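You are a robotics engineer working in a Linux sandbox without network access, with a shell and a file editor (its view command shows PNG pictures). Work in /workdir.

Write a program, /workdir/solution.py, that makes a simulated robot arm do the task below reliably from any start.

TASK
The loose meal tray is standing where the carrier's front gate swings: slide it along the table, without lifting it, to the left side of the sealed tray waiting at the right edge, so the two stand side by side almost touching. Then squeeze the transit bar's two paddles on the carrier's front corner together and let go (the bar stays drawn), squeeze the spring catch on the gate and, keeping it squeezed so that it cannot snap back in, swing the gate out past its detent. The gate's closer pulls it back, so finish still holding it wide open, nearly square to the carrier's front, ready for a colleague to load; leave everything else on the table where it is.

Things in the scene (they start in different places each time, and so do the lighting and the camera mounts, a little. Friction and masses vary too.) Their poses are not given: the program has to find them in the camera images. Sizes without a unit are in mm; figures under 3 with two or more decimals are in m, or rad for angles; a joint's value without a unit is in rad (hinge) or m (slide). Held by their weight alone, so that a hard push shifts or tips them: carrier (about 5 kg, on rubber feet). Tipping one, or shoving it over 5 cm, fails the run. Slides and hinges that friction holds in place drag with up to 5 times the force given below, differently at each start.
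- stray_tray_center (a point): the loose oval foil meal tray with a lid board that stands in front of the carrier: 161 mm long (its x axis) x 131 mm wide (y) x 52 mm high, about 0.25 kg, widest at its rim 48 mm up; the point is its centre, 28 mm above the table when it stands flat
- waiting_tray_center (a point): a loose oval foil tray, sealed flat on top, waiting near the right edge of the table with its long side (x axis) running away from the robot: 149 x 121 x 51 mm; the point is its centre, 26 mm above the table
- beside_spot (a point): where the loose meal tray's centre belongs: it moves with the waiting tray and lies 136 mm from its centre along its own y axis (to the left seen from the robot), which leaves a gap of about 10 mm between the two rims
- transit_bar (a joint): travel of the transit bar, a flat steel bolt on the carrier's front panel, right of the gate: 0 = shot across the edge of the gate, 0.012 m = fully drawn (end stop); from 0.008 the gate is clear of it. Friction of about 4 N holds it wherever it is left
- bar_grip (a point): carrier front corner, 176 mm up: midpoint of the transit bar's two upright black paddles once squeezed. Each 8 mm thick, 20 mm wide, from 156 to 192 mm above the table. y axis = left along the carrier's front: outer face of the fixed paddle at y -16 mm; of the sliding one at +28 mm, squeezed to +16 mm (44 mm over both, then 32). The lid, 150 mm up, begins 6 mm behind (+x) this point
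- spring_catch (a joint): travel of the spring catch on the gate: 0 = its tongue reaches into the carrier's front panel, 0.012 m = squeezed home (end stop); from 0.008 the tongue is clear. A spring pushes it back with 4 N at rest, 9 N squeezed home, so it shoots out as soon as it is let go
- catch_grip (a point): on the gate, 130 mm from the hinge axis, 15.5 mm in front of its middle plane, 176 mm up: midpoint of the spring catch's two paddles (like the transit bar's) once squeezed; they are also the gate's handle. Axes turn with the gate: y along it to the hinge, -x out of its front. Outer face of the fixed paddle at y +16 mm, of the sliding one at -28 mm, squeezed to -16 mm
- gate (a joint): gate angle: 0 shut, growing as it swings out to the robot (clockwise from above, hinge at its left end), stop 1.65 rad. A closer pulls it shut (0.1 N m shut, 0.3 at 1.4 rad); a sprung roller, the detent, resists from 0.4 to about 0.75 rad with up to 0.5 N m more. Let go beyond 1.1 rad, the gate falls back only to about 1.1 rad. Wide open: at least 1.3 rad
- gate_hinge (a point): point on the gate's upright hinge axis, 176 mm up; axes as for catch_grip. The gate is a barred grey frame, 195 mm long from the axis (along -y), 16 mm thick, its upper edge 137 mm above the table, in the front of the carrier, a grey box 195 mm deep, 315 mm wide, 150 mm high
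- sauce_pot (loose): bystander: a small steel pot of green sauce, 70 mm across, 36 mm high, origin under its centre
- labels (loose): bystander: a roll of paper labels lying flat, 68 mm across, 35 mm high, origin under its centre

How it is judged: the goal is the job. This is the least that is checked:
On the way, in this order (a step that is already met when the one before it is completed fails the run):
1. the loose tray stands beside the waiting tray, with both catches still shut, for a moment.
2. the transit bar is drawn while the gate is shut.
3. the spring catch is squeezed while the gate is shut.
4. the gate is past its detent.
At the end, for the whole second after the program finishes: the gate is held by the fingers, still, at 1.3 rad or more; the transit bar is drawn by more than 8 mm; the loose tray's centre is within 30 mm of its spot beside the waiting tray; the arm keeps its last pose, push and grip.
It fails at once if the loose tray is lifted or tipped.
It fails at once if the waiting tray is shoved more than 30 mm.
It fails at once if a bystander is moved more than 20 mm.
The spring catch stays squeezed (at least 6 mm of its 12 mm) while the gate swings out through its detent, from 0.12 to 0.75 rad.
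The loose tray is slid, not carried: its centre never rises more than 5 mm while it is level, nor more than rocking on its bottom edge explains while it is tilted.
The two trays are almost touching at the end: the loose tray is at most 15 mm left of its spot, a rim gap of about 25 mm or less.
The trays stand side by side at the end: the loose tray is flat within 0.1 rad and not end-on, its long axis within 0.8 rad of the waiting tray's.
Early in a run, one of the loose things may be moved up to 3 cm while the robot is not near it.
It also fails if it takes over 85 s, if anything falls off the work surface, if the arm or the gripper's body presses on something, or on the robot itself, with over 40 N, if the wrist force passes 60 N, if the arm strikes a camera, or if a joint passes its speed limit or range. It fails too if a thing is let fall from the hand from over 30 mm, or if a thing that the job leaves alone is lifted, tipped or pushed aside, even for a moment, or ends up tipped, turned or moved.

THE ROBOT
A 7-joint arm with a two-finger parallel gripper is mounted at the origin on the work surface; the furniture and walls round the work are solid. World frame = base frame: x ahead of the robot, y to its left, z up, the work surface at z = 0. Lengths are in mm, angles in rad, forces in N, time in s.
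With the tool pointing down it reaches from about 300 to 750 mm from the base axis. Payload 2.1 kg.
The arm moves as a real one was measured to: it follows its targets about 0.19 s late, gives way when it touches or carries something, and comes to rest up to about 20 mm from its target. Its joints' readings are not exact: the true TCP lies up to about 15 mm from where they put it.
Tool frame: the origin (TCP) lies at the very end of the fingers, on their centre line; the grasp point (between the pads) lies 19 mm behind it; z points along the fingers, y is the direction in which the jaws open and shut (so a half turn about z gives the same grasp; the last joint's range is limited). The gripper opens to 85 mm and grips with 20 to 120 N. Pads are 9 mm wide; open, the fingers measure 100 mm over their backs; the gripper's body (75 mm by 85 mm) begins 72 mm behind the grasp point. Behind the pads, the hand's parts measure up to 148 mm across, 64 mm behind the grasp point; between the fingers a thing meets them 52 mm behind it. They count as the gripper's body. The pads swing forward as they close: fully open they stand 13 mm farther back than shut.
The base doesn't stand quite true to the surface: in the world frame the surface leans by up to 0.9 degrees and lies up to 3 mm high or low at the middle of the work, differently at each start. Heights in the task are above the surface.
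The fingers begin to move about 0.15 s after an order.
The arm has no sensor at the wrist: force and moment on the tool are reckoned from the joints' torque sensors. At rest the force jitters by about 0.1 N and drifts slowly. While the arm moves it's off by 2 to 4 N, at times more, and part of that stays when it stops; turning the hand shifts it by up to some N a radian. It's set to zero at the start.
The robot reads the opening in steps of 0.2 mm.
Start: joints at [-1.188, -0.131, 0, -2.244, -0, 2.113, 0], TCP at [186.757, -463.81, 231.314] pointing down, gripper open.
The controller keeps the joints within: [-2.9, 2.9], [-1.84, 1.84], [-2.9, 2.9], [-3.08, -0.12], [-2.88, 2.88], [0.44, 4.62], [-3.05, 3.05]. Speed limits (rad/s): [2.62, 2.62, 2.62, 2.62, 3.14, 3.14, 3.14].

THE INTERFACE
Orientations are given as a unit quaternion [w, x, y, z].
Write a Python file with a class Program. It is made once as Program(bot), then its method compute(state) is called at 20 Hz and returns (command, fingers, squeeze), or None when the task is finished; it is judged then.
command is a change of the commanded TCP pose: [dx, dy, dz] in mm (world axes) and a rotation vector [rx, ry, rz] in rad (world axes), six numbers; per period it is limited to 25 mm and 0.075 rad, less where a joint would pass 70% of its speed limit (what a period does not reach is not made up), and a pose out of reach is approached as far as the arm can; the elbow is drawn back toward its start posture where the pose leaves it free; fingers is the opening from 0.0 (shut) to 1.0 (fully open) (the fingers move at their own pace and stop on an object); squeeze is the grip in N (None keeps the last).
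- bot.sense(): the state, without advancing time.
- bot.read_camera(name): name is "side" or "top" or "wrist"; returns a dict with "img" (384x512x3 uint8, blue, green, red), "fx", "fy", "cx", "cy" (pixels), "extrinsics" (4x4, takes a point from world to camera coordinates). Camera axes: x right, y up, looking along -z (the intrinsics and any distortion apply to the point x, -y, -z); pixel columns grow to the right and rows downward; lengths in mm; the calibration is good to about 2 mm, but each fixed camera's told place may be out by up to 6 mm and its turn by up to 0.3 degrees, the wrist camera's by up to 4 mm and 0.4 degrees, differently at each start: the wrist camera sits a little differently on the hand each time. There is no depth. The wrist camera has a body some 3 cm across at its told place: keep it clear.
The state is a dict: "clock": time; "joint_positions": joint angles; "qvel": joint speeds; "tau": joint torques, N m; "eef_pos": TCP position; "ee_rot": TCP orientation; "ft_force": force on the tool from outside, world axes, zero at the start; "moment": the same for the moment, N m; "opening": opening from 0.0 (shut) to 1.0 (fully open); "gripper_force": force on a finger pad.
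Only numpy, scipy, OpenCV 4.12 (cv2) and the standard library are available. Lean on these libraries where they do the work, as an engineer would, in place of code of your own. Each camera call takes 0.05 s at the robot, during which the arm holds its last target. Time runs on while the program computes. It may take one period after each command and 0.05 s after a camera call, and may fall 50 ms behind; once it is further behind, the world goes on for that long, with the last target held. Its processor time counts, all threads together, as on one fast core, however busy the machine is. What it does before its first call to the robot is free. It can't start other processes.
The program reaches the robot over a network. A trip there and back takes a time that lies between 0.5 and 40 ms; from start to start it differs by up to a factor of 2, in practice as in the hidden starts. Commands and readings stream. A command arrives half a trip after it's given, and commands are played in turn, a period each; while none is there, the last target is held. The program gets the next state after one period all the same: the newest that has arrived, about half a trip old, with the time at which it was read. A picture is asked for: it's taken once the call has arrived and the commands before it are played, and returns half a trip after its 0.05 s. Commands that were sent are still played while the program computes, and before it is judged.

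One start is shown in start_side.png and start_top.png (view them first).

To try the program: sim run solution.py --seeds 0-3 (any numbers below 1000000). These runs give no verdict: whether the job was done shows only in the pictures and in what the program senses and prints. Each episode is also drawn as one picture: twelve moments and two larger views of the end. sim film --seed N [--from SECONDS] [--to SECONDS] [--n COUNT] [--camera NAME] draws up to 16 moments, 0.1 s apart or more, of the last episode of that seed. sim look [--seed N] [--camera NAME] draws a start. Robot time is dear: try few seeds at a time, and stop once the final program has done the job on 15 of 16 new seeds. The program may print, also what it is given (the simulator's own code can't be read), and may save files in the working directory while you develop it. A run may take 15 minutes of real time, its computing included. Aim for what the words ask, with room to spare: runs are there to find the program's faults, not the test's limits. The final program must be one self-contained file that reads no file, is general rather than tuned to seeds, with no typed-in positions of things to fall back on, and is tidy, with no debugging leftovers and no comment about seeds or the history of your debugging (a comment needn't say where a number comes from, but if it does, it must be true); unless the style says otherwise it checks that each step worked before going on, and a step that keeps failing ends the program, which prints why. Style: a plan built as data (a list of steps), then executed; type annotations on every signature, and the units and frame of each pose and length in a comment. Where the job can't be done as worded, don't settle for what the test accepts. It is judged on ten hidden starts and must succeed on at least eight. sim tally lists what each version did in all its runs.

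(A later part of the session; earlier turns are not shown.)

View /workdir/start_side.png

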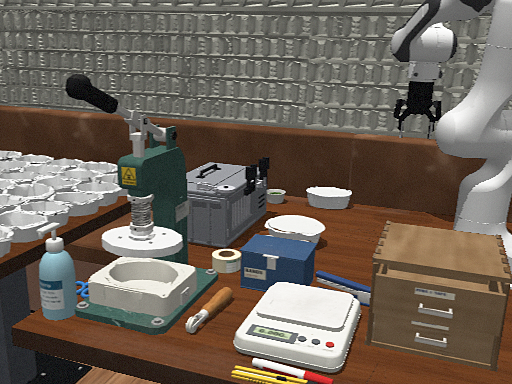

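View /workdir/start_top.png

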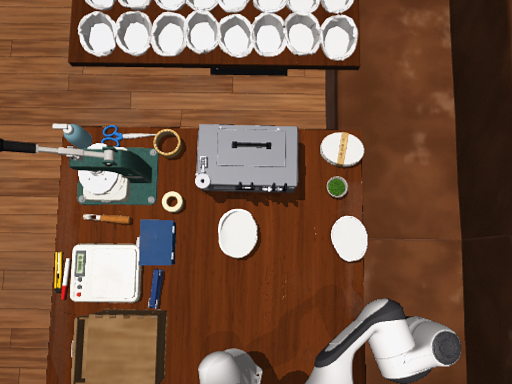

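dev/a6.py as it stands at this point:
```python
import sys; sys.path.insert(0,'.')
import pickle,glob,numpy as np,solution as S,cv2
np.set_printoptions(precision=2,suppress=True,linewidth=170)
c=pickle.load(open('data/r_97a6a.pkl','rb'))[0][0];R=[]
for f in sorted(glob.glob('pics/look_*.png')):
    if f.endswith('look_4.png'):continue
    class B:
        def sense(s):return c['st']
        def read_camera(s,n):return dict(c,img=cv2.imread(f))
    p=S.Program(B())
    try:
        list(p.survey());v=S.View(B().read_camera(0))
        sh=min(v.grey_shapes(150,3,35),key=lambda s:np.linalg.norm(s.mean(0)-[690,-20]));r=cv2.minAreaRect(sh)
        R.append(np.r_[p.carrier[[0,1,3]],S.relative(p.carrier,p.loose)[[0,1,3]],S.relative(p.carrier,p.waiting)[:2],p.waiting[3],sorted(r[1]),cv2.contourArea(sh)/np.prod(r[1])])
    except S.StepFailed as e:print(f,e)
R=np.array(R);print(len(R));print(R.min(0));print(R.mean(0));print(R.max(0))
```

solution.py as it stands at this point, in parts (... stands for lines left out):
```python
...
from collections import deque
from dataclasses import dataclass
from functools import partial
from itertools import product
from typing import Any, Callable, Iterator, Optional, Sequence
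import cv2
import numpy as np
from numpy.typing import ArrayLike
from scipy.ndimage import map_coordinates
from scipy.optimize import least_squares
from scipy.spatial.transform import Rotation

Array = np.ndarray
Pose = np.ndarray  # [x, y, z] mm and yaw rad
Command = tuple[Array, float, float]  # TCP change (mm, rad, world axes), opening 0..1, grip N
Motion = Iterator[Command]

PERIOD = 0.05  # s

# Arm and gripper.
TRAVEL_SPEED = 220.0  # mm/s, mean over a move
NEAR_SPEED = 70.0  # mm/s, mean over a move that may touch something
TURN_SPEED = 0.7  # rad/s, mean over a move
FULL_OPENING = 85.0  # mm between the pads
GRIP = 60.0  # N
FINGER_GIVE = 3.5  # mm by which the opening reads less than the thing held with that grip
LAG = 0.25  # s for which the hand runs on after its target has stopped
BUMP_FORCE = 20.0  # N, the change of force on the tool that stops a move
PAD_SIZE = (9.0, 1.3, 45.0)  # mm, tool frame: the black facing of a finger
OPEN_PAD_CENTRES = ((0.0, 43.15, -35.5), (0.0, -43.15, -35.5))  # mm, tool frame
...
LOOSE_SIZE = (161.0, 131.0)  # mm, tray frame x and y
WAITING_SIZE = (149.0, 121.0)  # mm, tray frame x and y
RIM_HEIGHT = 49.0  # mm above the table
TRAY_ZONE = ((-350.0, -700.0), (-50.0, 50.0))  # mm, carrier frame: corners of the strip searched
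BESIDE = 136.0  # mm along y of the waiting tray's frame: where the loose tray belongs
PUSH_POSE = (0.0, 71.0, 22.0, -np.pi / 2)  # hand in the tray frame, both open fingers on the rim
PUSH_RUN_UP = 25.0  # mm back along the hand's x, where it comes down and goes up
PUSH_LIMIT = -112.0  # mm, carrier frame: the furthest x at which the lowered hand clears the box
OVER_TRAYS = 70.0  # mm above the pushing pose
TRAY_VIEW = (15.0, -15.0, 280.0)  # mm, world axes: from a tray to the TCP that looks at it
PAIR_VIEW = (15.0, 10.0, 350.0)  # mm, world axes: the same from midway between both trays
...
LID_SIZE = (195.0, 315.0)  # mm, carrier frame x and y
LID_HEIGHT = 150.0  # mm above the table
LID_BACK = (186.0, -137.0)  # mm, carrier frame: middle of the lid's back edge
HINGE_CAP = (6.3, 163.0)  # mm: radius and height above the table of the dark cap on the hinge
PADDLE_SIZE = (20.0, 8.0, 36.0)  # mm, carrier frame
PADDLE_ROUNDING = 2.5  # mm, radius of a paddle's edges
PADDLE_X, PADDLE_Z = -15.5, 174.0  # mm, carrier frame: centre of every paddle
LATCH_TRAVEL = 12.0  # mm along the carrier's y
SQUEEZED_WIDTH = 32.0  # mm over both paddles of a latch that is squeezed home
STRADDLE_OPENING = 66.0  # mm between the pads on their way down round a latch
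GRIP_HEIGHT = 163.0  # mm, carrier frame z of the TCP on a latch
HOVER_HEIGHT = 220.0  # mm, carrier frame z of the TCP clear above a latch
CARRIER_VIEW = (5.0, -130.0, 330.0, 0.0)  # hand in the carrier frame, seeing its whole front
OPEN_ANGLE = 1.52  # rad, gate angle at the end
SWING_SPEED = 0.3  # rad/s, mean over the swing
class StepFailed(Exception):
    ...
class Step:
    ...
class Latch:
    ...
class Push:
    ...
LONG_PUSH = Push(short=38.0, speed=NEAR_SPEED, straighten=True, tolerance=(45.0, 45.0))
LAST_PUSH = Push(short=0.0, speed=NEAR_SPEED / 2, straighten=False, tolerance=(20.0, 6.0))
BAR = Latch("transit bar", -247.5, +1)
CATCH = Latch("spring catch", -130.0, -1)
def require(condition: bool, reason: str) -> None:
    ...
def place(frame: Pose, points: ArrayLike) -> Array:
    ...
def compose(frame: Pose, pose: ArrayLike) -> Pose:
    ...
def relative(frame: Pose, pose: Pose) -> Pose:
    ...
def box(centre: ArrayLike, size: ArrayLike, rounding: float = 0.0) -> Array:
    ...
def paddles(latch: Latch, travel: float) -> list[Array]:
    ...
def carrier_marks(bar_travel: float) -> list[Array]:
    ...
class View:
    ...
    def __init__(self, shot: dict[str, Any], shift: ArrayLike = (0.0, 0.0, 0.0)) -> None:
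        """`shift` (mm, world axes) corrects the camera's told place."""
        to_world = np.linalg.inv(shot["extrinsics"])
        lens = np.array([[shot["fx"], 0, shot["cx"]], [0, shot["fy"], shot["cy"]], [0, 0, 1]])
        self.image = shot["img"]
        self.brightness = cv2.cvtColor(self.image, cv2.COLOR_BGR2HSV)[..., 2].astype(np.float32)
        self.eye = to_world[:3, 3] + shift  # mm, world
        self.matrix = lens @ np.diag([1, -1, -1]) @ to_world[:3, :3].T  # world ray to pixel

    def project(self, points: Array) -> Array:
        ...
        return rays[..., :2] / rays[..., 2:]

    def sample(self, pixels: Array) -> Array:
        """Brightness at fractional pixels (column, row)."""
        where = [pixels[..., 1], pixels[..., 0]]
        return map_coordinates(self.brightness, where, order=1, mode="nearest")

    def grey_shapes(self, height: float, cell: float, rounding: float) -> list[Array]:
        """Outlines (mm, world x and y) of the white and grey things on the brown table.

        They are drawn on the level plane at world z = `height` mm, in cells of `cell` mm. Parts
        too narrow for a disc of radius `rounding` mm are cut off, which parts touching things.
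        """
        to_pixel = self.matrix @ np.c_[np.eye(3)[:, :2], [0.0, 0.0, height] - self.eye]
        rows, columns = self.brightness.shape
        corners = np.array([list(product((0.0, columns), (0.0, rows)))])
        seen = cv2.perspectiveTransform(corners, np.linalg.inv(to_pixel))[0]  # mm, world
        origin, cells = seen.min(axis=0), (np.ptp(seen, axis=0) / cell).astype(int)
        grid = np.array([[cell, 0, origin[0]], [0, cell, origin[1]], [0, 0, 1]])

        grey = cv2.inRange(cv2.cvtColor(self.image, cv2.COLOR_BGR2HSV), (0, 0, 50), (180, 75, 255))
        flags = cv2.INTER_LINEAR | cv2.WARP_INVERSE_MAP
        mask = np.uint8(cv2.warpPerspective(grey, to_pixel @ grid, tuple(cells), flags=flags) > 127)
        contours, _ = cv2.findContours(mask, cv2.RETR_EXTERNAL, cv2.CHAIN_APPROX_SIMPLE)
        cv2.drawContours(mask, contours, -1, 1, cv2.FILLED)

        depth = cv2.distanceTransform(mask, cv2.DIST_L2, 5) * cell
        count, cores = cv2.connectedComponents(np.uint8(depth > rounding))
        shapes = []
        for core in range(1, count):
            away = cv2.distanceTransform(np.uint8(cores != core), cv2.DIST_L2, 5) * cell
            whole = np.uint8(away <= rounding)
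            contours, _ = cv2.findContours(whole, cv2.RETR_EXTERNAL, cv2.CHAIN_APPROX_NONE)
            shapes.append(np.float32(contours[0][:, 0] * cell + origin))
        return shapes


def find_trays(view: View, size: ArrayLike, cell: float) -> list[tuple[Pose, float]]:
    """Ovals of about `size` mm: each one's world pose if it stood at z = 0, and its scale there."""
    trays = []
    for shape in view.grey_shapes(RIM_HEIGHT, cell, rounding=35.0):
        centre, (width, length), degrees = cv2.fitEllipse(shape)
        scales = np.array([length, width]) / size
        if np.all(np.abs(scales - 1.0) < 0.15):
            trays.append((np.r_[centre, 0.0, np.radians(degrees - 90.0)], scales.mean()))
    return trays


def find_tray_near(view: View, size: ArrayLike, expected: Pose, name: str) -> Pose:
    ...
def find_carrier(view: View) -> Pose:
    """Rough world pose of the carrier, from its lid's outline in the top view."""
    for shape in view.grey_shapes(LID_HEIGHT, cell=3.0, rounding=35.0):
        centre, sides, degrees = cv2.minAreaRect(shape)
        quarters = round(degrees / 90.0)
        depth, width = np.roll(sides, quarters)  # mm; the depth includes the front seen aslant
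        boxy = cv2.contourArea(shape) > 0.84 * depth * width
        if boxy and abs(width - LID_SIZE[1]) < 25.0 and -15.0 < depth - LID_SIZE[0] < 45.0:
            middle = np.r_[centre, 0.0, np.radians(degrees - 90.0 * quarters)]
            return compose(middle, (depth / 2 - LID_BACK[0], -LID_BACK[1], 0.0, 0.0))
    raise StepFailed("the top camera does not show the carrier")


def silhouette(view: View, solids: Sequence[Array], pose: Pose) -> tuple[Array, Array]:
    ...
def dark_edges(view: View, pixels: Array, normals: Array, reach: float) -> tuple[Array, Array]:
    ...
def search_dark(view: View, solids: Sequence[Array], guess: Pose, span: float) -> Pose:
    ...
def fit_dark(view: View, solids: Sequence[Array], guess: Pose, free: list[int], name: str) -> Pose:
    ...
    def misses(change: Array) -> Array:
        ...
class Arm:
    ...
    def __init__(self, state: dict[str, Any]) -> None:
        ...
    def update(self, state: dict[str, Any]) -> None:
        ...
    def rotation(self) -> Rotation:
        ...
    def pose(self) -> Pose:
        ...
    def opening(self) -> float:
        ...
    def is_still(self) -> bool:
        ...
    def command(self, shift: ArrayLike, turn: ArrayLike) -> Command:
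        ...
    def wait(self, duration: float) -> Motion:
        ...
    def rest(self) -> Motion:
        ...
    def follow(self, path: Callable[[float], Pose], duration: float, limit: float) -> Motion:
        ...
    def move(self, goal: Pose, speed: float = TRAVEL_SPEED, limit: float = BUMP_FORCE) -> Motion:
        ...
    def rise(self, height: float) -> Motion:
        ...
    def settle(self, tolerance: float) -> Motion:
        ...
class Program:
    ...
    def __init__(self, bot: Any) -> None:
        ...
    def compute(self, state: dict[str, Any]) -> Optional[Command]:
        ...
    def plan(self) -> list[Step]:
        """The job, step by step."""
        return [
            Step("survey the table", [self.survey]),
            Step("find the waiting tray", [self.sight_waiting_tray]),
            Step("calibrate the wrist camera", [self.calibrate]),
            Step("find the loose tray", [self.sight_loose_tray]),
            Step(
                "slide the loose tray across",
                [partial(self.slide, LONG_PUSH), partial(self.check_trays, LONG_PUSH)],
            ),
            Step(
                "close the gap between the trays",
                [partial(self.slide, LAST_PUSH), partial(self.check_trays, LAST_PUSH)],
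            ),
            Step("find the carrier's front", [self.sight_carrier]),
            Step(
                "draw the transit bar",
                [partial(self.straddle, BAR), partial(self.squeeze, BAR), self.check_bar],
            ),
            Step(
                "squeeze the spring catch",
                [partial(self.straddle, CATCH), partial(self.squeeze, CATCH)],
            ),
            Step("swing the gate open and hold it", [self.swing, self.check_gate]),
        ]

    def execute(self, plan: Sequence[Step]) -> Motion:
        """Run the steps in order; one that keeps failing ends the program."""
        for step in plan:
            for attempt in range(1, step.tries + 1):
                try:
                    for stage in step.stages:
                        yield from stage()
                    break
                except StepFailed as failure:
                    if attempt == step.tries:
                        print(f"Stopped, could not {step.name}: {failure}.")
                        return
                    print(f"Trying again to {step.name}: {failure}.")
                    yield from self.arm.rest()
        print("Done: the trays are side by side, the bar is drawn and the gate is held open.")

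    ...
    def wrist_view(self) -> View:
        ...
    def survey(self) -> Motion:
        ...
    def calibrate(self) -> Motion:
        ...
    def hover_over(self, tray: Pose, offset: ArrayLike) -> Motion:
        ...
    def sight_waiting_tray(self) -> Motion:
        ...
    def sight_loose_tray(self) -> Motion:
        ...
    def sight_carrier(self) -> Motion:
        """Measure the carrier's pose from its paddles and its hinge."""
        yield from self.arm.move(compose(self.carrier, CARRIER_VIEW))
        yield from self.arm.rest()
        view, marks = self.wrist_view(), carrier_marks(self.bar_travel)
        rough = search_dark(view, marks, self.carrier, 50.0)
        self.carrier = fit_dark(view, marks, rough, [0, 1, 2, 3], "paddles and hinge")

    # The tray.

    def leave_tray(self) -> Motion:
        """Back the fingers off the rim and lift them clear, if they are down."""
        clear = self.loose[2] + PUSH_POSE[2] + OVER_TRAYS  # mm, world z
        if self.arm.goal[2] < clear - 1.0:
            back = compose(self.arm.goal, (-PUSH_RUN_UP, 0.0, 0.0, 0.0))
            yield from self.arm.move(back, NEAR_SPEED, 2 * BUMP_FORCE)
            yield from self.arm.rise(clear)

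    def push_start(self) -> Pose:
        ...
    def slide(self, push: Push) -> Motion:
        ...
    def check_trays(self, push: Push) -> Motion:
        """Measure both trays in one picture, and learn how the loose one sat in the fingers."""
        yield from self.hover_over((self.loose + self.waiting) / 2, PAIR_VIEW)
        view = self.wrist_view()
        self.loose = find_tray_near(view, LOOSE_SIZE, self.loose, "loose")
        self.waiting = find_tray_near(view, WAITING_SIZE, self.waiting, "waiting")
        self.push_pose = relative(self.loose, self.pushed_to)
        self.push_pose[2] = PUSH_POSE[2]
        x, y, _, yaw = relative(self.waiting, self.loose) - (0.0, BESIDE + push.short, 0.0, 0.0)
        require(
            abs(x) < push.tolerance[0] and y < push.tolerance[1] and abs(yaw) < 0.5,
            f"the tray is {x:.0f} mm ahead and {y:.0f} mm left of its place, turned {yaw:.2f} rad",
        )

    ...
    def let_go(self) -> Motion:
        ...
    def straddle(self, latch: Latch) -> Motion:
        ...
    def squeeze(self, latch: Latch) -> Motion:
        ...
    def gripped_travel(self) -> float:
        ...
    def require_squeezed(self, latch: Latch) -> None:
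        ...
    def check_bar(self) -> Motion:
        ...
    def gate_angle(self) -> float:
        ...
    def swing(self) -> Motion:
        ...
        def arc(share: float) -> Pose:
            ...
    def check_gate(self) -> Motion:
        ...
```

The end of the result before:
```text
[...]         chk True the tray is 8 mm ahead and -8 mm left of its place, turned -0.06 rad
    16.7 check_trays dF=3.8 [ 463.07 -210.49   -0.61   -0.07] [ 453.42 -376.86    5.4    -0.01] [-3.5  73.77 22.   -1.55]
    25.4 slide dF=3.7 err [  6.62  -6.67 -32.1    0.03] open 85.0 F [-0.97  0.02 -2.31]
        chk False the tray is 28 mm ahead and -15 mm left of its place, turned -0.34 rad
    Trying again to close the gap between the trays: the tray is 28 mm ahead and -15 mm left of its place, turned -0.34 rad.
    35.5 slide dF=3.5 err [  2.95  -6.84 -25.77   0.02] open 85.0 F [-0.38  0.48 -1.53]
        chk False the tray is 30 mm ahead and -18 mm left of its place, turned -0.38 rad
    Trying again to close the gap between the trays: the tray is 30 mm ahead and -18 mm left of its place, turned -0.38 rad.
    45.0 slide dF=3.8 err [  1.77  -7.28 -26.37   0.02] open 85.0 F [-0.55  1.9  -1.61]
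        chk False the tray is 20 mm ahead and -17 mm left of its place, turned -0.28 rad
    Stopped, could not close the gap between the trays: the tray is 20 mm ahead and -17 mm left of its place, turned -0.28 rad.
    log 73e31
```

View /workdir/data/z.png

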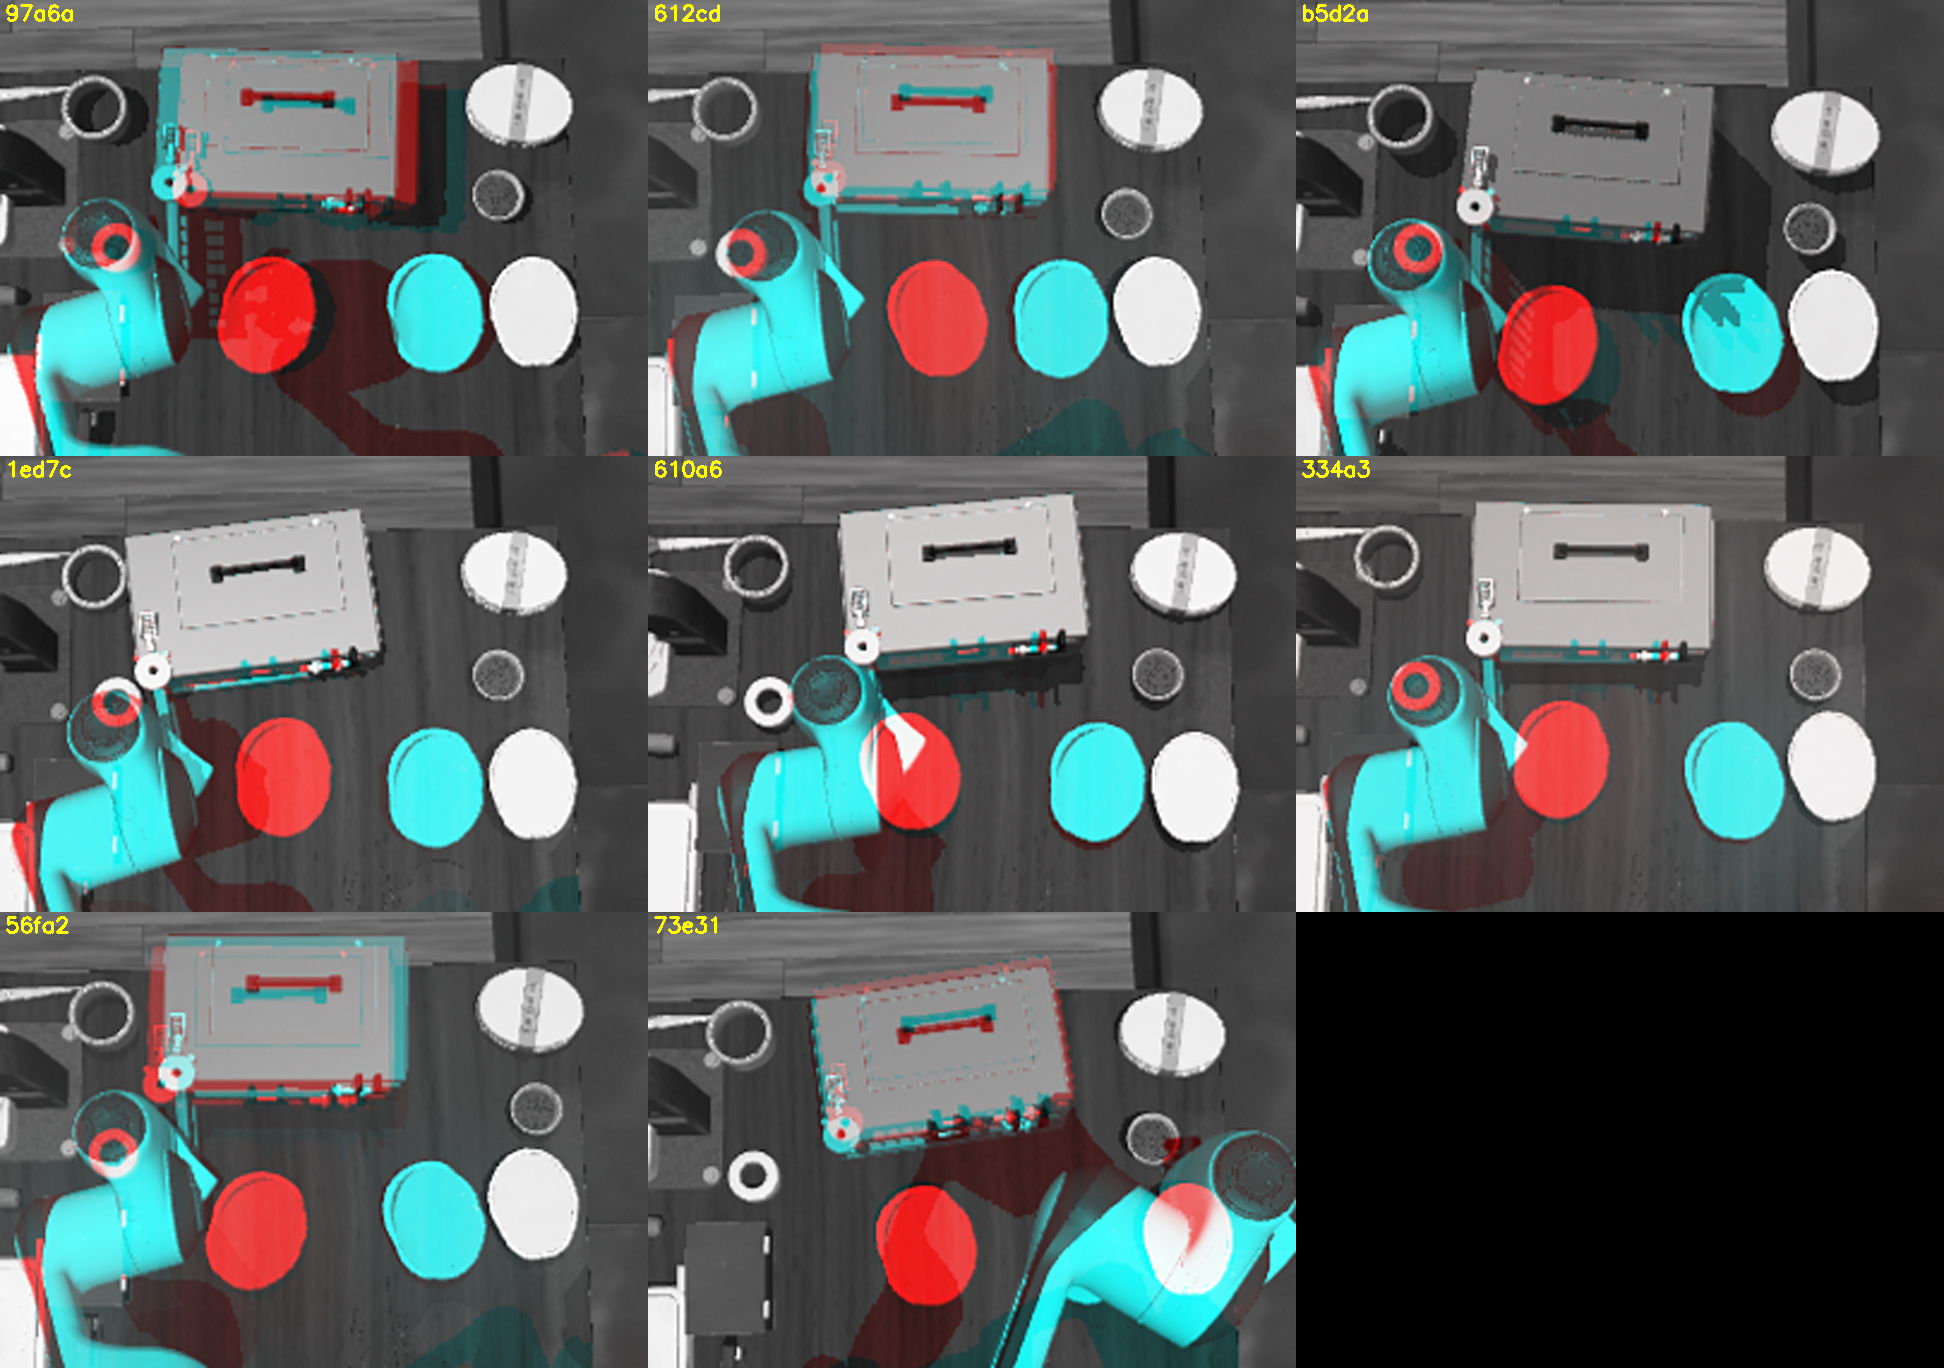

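```bash
cd /workdir; python3 - <<'E'
import pickle,numpy as np,cv2
ims=[]
for h,i in(('73e31',4),('73e31',5),('610a6',5)):
    im=pickle.load(open(f'data/r_{h}.pkl','rb'))[0][i]['img'];s=cv2.cvtColor(im,cv2.COLOR_BGR2HSV)
    ims.append(np.hstack([im,cv2.cvtColor(cv2.inRange(s,(0,0,50),(180,75,255)),8),cv2.cvtColor(s[...,1],8)]))
    print(im[150:185:2,235].tolist())
cv2.imwrite('data/z.png',np.vstack(ims))
E
sim film --seed 14 --from 0 --to 7.5 --n 16 --camera top | tee /tmp/o; cp $(grep -o '/workdir.*png' /tmp/o) data/f.png
for s in 2 8 10 11 13 14; do sim film --seed $s --from 0 --to 7.5 --n 16 --camera top > /tmp/o; python3 - $(grep -o '/workdir.*png' /tmp/o) <<'E'
import cv2,sys,numpy as np
im=cv2.imread(sys.argv[1],0).astype(int);h,w=im.shape[0]//4,im.shape[1]//4
T=[im[r*h:(r+1)*h,c*w:(c+1)*w] for r in range(4) for c in range(4)]
for n,(a,b,c,d) in dict(carrier=(.29,.38,.33,.5),tray=(.53,.68,.4,.5)).items():
  print(sys.argv[1][-10:],n,[int((abs(T[i]-T[i-1])[int(a*h):int(b*h),int(c*w):int(d*w)]>40).sum()) for i in range(1,16)])
E
done
```

View /workdir/data/z.png

```text
[[225, 232, 236], [147, 170, 201], [62, 78, 114], [66, 84, 124], [66, 84, 123], [67, 85, 128], [66, 86, 129], [63, 83, 122], [65, 84, 123], [64, 82, 120], [64, 82, 123], [64, 83, 122], [63, 82, 123], [64, 82, 124], [63, 70, 87], [61, 70, 87], [63, 70, 88], [62, 71, 88]]
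[[221, 228, 233], [221, 228, 233], [246, 250, 252], [51, 59, 73], [72, 80, 94], [76, 84, 97], [73, 82, 95], [69, 76, 90], [173, 185, 203], [253, 254, 255], [229, 234, 239], [223, 231, 235], [223, 229, 234], [225, 232, 235], [225, 231, 235], [223, 229, 234], [224, 230, 235], [224, 229, 235]]
[[234, 239, 239], [235, 240, 239], [255, 255, 255], [76, 91, 124], [79, 84, 92], [79, 85, 96], [69, 78, 92], [223, 222, 228], [244, 241, 241], [232, 237, 239], [234, 238, 240], [232, 237, 239], [234, 238, 239], [234, 238, 239], [233, 238, 239], [235, 239, 240], [234, 240, 240], [234, 239, 240]]
picture: /workdir/pics/part_1_14.png
rt_2_2.png carrier [0, 145, 0, 0, 0, 0, 0, 0, 0, 0, 0, 0, 0, 0, 0]
rt_2_2.png tray [0, 0, 0, 0, 0, 0, 0, 0, 324, 661, 91, 39, 30, 470, 517]
rt_3_8.png carrier [0, 0, 0, 0, 0, 0, 0, 0, 0, 0, 0, 0, 0, 0, 0]
rt_3_8.png tray [0, 178, 0, 0, 0, 0, 0, 0, 419, 456, 112, 49, 28, 484, 560]
t_4_10.png carrier [0, 0, 0, 0, 0, 0, 127, 0, 0, 0, 0, 0, 0, 0, 0]
t_4_10.png tray [0, 0, 92, 8, 3, 3, 13, 322, 582, 267, 49, 27, 73, 464, 321]
t_5_11.png carrier [0, 0, 0, 0, 0, 0, 0, 0, 0, 0, 0, 0, 0, 0, 0]
t_5_11.png tray [0, 0, 0, 254, 0, 0, 0, 0, 335, 620, 361, 74, 24, 163, 518]
t_6_13.png carrier [0, 0, 0, 0, 0, 196, 0, 0, 0, 0, 0, 0, 0, 0, 0]
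t_6_13.png tray [0, 0, 0, 0, 0, 0, 236, 630, 438, 140, 45, 378, 416, 37, 61]
t_7_14.png carrier [0, 0, 0, 0, 0, 0, 0, 54, 0, 0, 0, 0, 0, 0, 0]
t_7_14.png tray [0, 7, 130, 10, 5, 91, 364, 668, 320, 65, 29, 501, 394, 59, 100]
```

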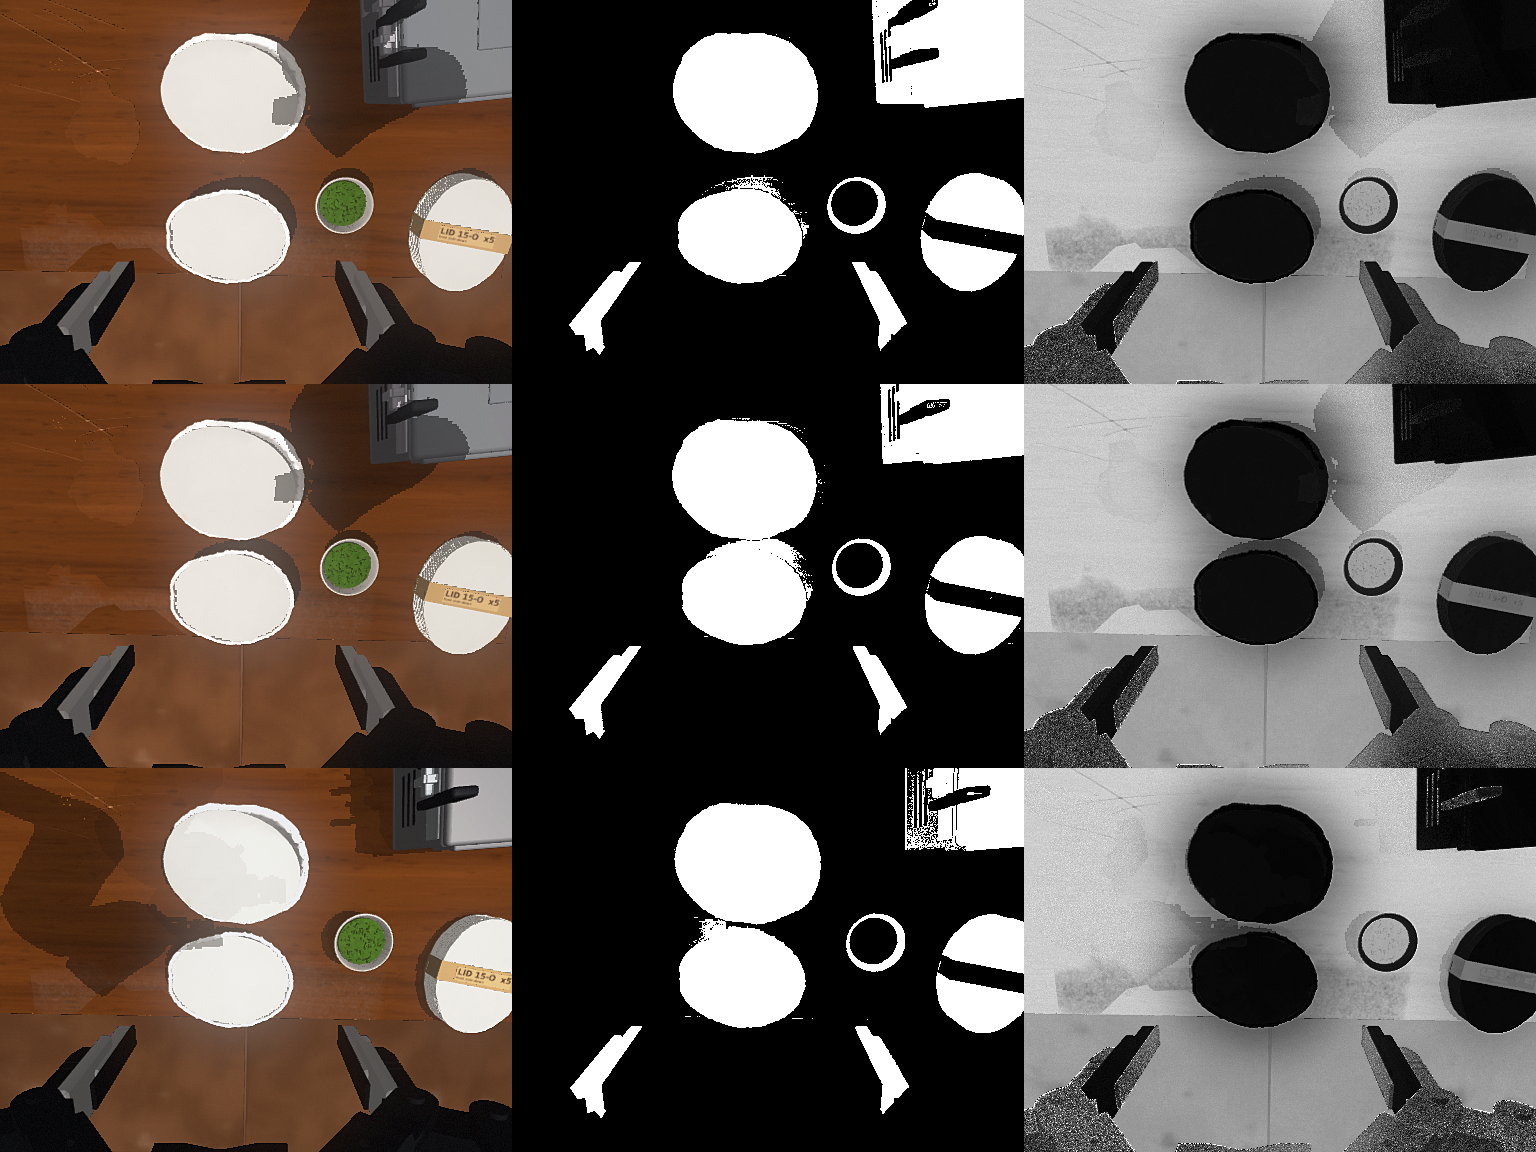

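```bash
cd /workdir; python3 - <<'E'
import pickle,numpy as np,cv2,glob
for f in sorted(glob.glob('data/r_*.pkl')):
  P=pickle.load(open(f,'rb'))[0];I=[];O=[]
  for i in (1,3,4,5):
    im=P[i]['img'];s=cv2.cvtColor(im,cv2.COLOR_BGR2HSV);m=cv2.inRange(s,(0,0,110),(180,50,255));k=np.zeros_like(m)
    for c in cv2.findContours(m,0,1)[0]:
        if 8000<cv2.contourArea(c)<25000 and abs(c[:,0,0].mean()-240)<40: cv2.fillConvexPoly(k,cv2.convexHull(c),1)
    I.append(s[cv2.erode(k,np.ones((5,5)))>0]);O.append(s[(cv2.dilate(k,np.ones((21,21)))-cv2.dilate(k,np.ones((5,5))))>0])
  I=np.vstack(I);O=np.vstack(O);g=O[O[:,1]<75]
  print(f,'in V',np.percentile(I[:,2],[.1,.5,2,50]),'S',np.percentile(I[:,1],[50,98,99.5]),'| out S',np.percentile(O[:,1],[.05,1]),'grey out V',len(g) and np.percentile(g[:,2],[50,99]))
E
```

```text
data/r_1ed7c.pkl in V [102. 115. 129. 183.] S [34. 40. 43.] | out S [109.0155 131.    ] grey out V 0
data/r_334a3.pkl in V [ 95.416 111.    151.    239.   ] S [ 3.  9. 11.] | out S [121. 142.] grey out V [0. 0.]
data/r_56fa2.pkl in V [110. 122. 133. 206.] S [ 5. 11. 12.] | out S [47.295 89.   ] grey out V [64.   80.42]
data/r_610a6.pkl in V [113. 125. 145. 238.] S [ 8. 16. 18.] | out S [28. 67.] grey out V [ 88. 100.]
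data/r_612cd.pkl in V [122. 129. 137. 239.] S [17. 29. 32.] | out S [121.0635 147.    ] grey out V 0
data/r_73e31.pkl in V [109. 118. 132. 235.] S [12. 22. 25.] | out S [48. 59.] grey out V [88. 98.]
data/r_88a3a.pkl in V [122. 136. 146. 244.] S [18. 34. 39.] | out S [24.218 80.   ] grey out V [ 84.5  129.61]
data/r_97a6a.pkl in V [ 80.    87.   140.38 241.  ] S [ 8. 15. 17.] | out S [121. 144.] grey out V [17.   17.98]
data/r_b5d2a.pkl in V [ 98. 105. 143. 242.] S [ 7. 16. 17.] | out S [111.1255 141.    ] grey out V [12. 12.]
```

```bash
cd /workdir; python3 - <<'E'
s=open('solution.py').read()
def rep(a,b):
    global s
    assert s.count(a)==1,(a,s.count(a)); s=s.replace(a,b)
rep('''        self.image = shot["img"]
        self.brightness = cv2.cvtColor(self.image, cv2.COLOR_BGR2HSV)[..., 2].astype(np.float32)
''','''        hsv = cv2.cvtColor(shot["img"], cv2.COLOR_BGR2HSV)
        self.brightness = np.float32(hsv[..., 2])
        self.grey = (hsv[..., 1] < 75) & (hsv[..., 2] > 50)  # neither coloured nor black
''')
rep('''    def grey_shapes(self, height: float, cell: float, rounding: float) -> list[Array]:
        """Outlines (mm, world x and y) of the white and grey things on the brown table.
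''','''    def white(self) -> Array:
        """The grey pixels, less the shadows that only look grey in the glare of a white thing."""
        nearby = cv2.dilate(self.brightness, np.ones((31, 31), np.uint8))
        return self.grey & (self.brightness > GLARE * nearby)

    def shapes(self, pixels: Array, height: float, cell: float, rounding: float) -> list[Array]:
        """Outlines (mm, world x and y) of the things marked in a mask of the picture's pixels.
''')
rep('''        grey = cv2.inRange(cv2.cvtColor(self.image, cv2.COLOR_BGR2HSV), (0, 0, 50), (180, 75, 255))
''','')
rep('''        mask = np.uint8(cv2.warpPerspective(grey, to_pixel @ grid, tuple(cells), flags=flags) > 127)
''','''        level = cv2.warpPerspective(np.float32(pixels), to_pixel @ grid, tuple(cells), flags=flags)
        mask = np.uint8(level > 0.5)
''')
rep("view.grey_shapes(RIM","view.shapes(view.white(), RIM");rep("view.grey_shapes(LID","view.shapes(view.grey, LID")
rep("BESIDE =","GLARE = 0.47  # share of a tray's brightness below which a pixel beside it counts as table\nBESIDE =")
rep("PERIOD = 0.05  # s\n","PERIOD = 0.05  # s\nSTART_DELAY = 5.0  # s, since things may still be moved about early on\n")
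rep('''            Step("survey the table"''','''            Step("let the scene settle", [partial(self.arm.wait, START_DELAY)]),
            Step("survey the table"''')
rep("self.carrier, 50.0)","self.carrier, 55.0)")
rep('''        print("Done: the trays are side by side, the bar is drawn and the gate is held open.")
''','''        x, y, _, yaw = self.tray_error()
        print(
            f"Done: tray {x:+.0f} mm ahead and {y:+.0f} mm left of its spot, turned {yaw:+.2f} rad;"
            f" bar drawn {self.bar_travel:.1f} mm; gate held at {self.gate_angle():.2f} rad."
        )
''')
rep('''    def leave_tray(''','''    def tray_error(self) -> Pose:
        """Pose of the loose tray relative to its spot, along the waiting tray's axes."""
        return relative(self.waiting, self.loose) - (0.0, BESIDE, 0.0, 0.0)

    def leave_tray(''')
rep("relative(self.waiting, self.loose) - (0.0, BESIDE + push.short, 0.0, 0.0)","self.tray_error() - (0.0, push.short, 0.0, 0.0)")
open('solution.py','w').write(s)
import pickle,numpy as np,glob,solution as S
np.set_printoptions(precision=2,suppress=True,linewidth=200)
for f in sorted(glob.glob('data/r_*.pkl')):
  P=pickle.load(open(f,'rb'))[0];print(f)
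  for g in (.40,.47,.54):
    S.GLARE=g;o=[]
    for i in (1,4,5): o.append(S.find_tray_near(S.View(P[i]),S.WAITING_SIZE,np.array([455,-385,0,0]),''))
    l=S.find_tray_near(S.View(P[5]),S.LOOSE_SIZE,np.array([455,-245,0,0]),'')
    print('  ',g,*o,S.relative(o[2],l)-[0,136,0,0],S.find_tray_near(S.View(P[3]),S.LOOSE_SIZE,np.array([455,-10,0,0]),''))
E
sed -i 's/v.grey_shapes(/v.shapes(v.grey,/' dev/a6.py; python3 dev/a6.py
```

```text
data/r_1ed7c.pkl
   0.4 [ 439.85 -384.13   -1.8    -0.  ] [ 439.86 -385.94    1.11   -0.01] [ 439.7  -386.15   -0.71   -0.01] [ 0.8   1.17  1.87 -0.06] [483.56 -32.42   3.21  -0.06]
   0.47 [ 439.83 -384.12   -1.9     0.  ] [ 439.82 -386.08    0.84   -0.01] [ 439.66 -386.24   -0.89   -0.01] [ 0.57  1.28  2.   -0.06] [483.56 -32.42   3.21  -0.06]
   0.54 [ 439.83 -384.12   -1.9     0.  ] [ 439.81 -386.28    0.23   -0.01] [ 439.67 -386.32   -1.04   -0.01] [ 0.83  1.34  1.98 -0.06] [483.56 -32.42   3.21  -0.06]
data/r_334a3.pkl
   0.4 [ 461.34 -394.41    3.37    0.15] [ 461.08 -396.62    5.67    0.15] [ 461.16 -396.63    4.79    0.14] [0.08 3.02 2.07 0.14] [453.42 -23.26   9.89  -0.09]
   0.47 [ 461.3  -394.42    3.19    0.15] [ 461.07 -396.91    4.93    0.15] [ 461.14 -396.82    4.33    0.15] [0.32 3.22 2.21 0.14] [453.42 -23.28   9.86  -0.09]
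   0.54 [ 461.37 -394.44    2.94    0.15] [ 461.07 -397.17    4.5     0.15] [ 461.14 -396.84    4.27    0.14] [0.3  3.24 2.07 0.14] [453.43 -23.31   9.8   -0.09]
data/r_56fa2.pkl
   0.4 [ 472.24 -366.78   -0.66    0.13] [ 472.59 -368.51    0.73    0.11] [ 472.33 -368.32    0.56    0.12] [0.3  3.21 3.6  0.18] [451.15  16.37   6.22  -0.36]
   0.47 [ 472.25 -366.81   -0.72    0.13] [ 472.58 -368.75    0.32    0.11] [ 472.26 -368.63   -0.13    0.12] [0.34 3.55 4.08 0.18] [451.14  16.36   6.19  -0.36]
   0.54 [ 472.27 -366.89   -0.98    0.13] [ 472.61 -368.88    0.06    0.11] [ 472.25 -368.71   -0.29    0.12] [0.12 3.66 3.19 0.19] [451.13  16.34   6.16  -0.36]
data/r_610a6.pkl
   0.4 [ 439.56 -382.57    0.78   -0.04] [ 439.61 -384.21    1.91   -0.05] [ 439.68 -384.17    1.47   -0.04] [ 2.87  0.9   2.55 -0.06] [452.99  34.59   3.35   0.4 ]
   0.47 [ 439.56 -382.59    0.73   -0.04] [ 439.62 -384.34    1.67   -0.05] [ 439.69 -384.24    1.36   -0.04] [ 3.18  0.94  2.38 -0.06] [453.05  34.59   3.16   0.4 ]
   0.54 [ 439.64 -382.73    0.18   -0.04] [ 439.62 -384.57    1.16   -0.04] [ 439.64 -384.42    0.58   -0.04] [ 3.71  1.11  2.93 -0.07] [453.1   34.5    2.82   0.4 ]
data/r_612cd.pkl
   0.4 [ 448.75 -371.28   -4.01    0.03] [ 448.63 -372.77   -1.95    0.02] [ 448.77 -372.8    -2.06    0.02] [-0.54  0.81  2.16 -0.07] [454.   -61.18   3.38   0.33]
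   0.47 [ 448.75 -371.31   -4.07    0.03] [ 448.62 -373.01   -2.35    0.02] [ 448.74 -373.2    -2.75    0.02] [-0.42  1.21  2.84 -0.07] [454.   -61.2    3.34   0.33]
   0.54 [ 448.77 -371.35   -4.15    0.03] [ 448.62 -373.1    -2.53    0.02] [ 448.7  -373.33   -3.02    0.02] [-0.32  1.32  2.97 -0.07] [453.97 -61.27   3.16   0.33]
data/r_73e31.pkl
   0.4 [ 452.89 -381.35   -1.38   -0.05] [ 452.46 -382.63    0.78   -0.06] [ 452.64 -382.53    1.03   -0.07] [-6.24  2.63  0.48 -0.05] [461.06 -21.85   2.18   0.22]
   0.47 [ 452.78 -381.59   -1.94   -0.05] [ 452.46 -382.76    0.58   -0.06] [ 452.64 -382.61    0.8    -0.06] [-5.82  2.62  0.23 -0.06] [461.07 -21.89   2.11   0.22]
   0.54 [ 452.75 -381.62   -2.04   -0.05] [ 452.38 -382.88    0.25   -0.06] [ 452.6  -382.93    0.2    -0.06] [-5.8   2.89  0.61 -0.06] [461.06 -21.97   1.95   0.22]
data/r_88a3a.pkl
   0.4 [ 453.69 -397.63    1.6     0.08] [ 452.92 -400.29    2.2     0.07] [ 452.77 -400.3     1.88    0.08] [-0.69 -4.37  0.79  0.07] [440.63 -51.11   7.29  -0.03]
   0.47 [ 453.69 -397.67    1.54    0.08] [ 452.96 -400.39    2.03    0.07] [ 452.79 -400.77    1.04    0.08] [-0.52 -3.91  1.48  0.07] [440.66 -51.16   7.21  -0.03]
   0.54 [ 453.71 -397.7     1.48    0.08] [ 452.97 -400.47    1.83    0.07] [ 452.78 -400.94    0.74    0.08] [-0.65 -3.79  1.61  0.07] [440.71 -51.44   6.77  -0.02]
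data/r_97a6a.pkl
   0.4 [ 447.78 -380.81   -7.06   -0.03] [ 447.75 -382.31   -5.96   -0.05] [ 447.21 -382.42   -6.01   -0.05] [-1.26  2.12  3.33  0.12] [462.1   -7.74   1.49  -0.32]
   0.47 [ 447.8  -380.8    -7.19   -0.03] [ 447.71 -382.34   -6.19   -0.05] [ 447.19 -382.69   -6.65   -0.05] [-1.16  2.43  3.67  0.12] [462.1   -7.74   1.49  -0.32]
   0.54 [ 447.79 -380.82   -7.47   -0.03] [ 447.63 -382.45   -6.49   -0.05] [ 447.06 -382.86   -7.34   -0.04] [-0.11  2.73  3.87  0.11] [462.14  -7.79   1.26  -0.32]
data/r_b5d2a.pkl
   0.4 [ 472.86 -381.96   -4.78    0.06] [ 473.21 -383.23   -2.85    0.04] [ 473.17 -383.33   -2.91    0.05] [-1.6   3.29  0.11  0.18] [457.66 -10.44  -1.04  -0.27]
   0.47 [ 472.86 -381.96   -4.78    0.06] [ 473.21 -383.23   -2.85    0.04] [ 473.21 -383.49   -3.26    0.05] [-1.32  3.44 -0.12  0.18] [457.69 -10.56  -1.6   -0.27]
   0.54 [ 472.89 -382.03   -5.13    0.05] [ 473.19 -383.45   -3.41    0.04] [ 473.18 -383.77   -4.26    0.05] [-1.69  3.73  0.23  0.18] [457.67 -10.63  -1.84  -0.28]
55
[ 574.17   57.43   -0.12 -186.81 -199.28   -0.34 -225.85 -517.84   -0.07  194.18  317.26    0.88]
[ 605.33  108.61   -0.   -161.61 -115.2     0.01 -165.64 -466.1     0.06  213.45  323.01    0.93]
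[ 645.83  164.73    0.12 -140.45  -35.71    0.48 -108.2  -407.48    0.17  222.37  329.77    0.97]
```

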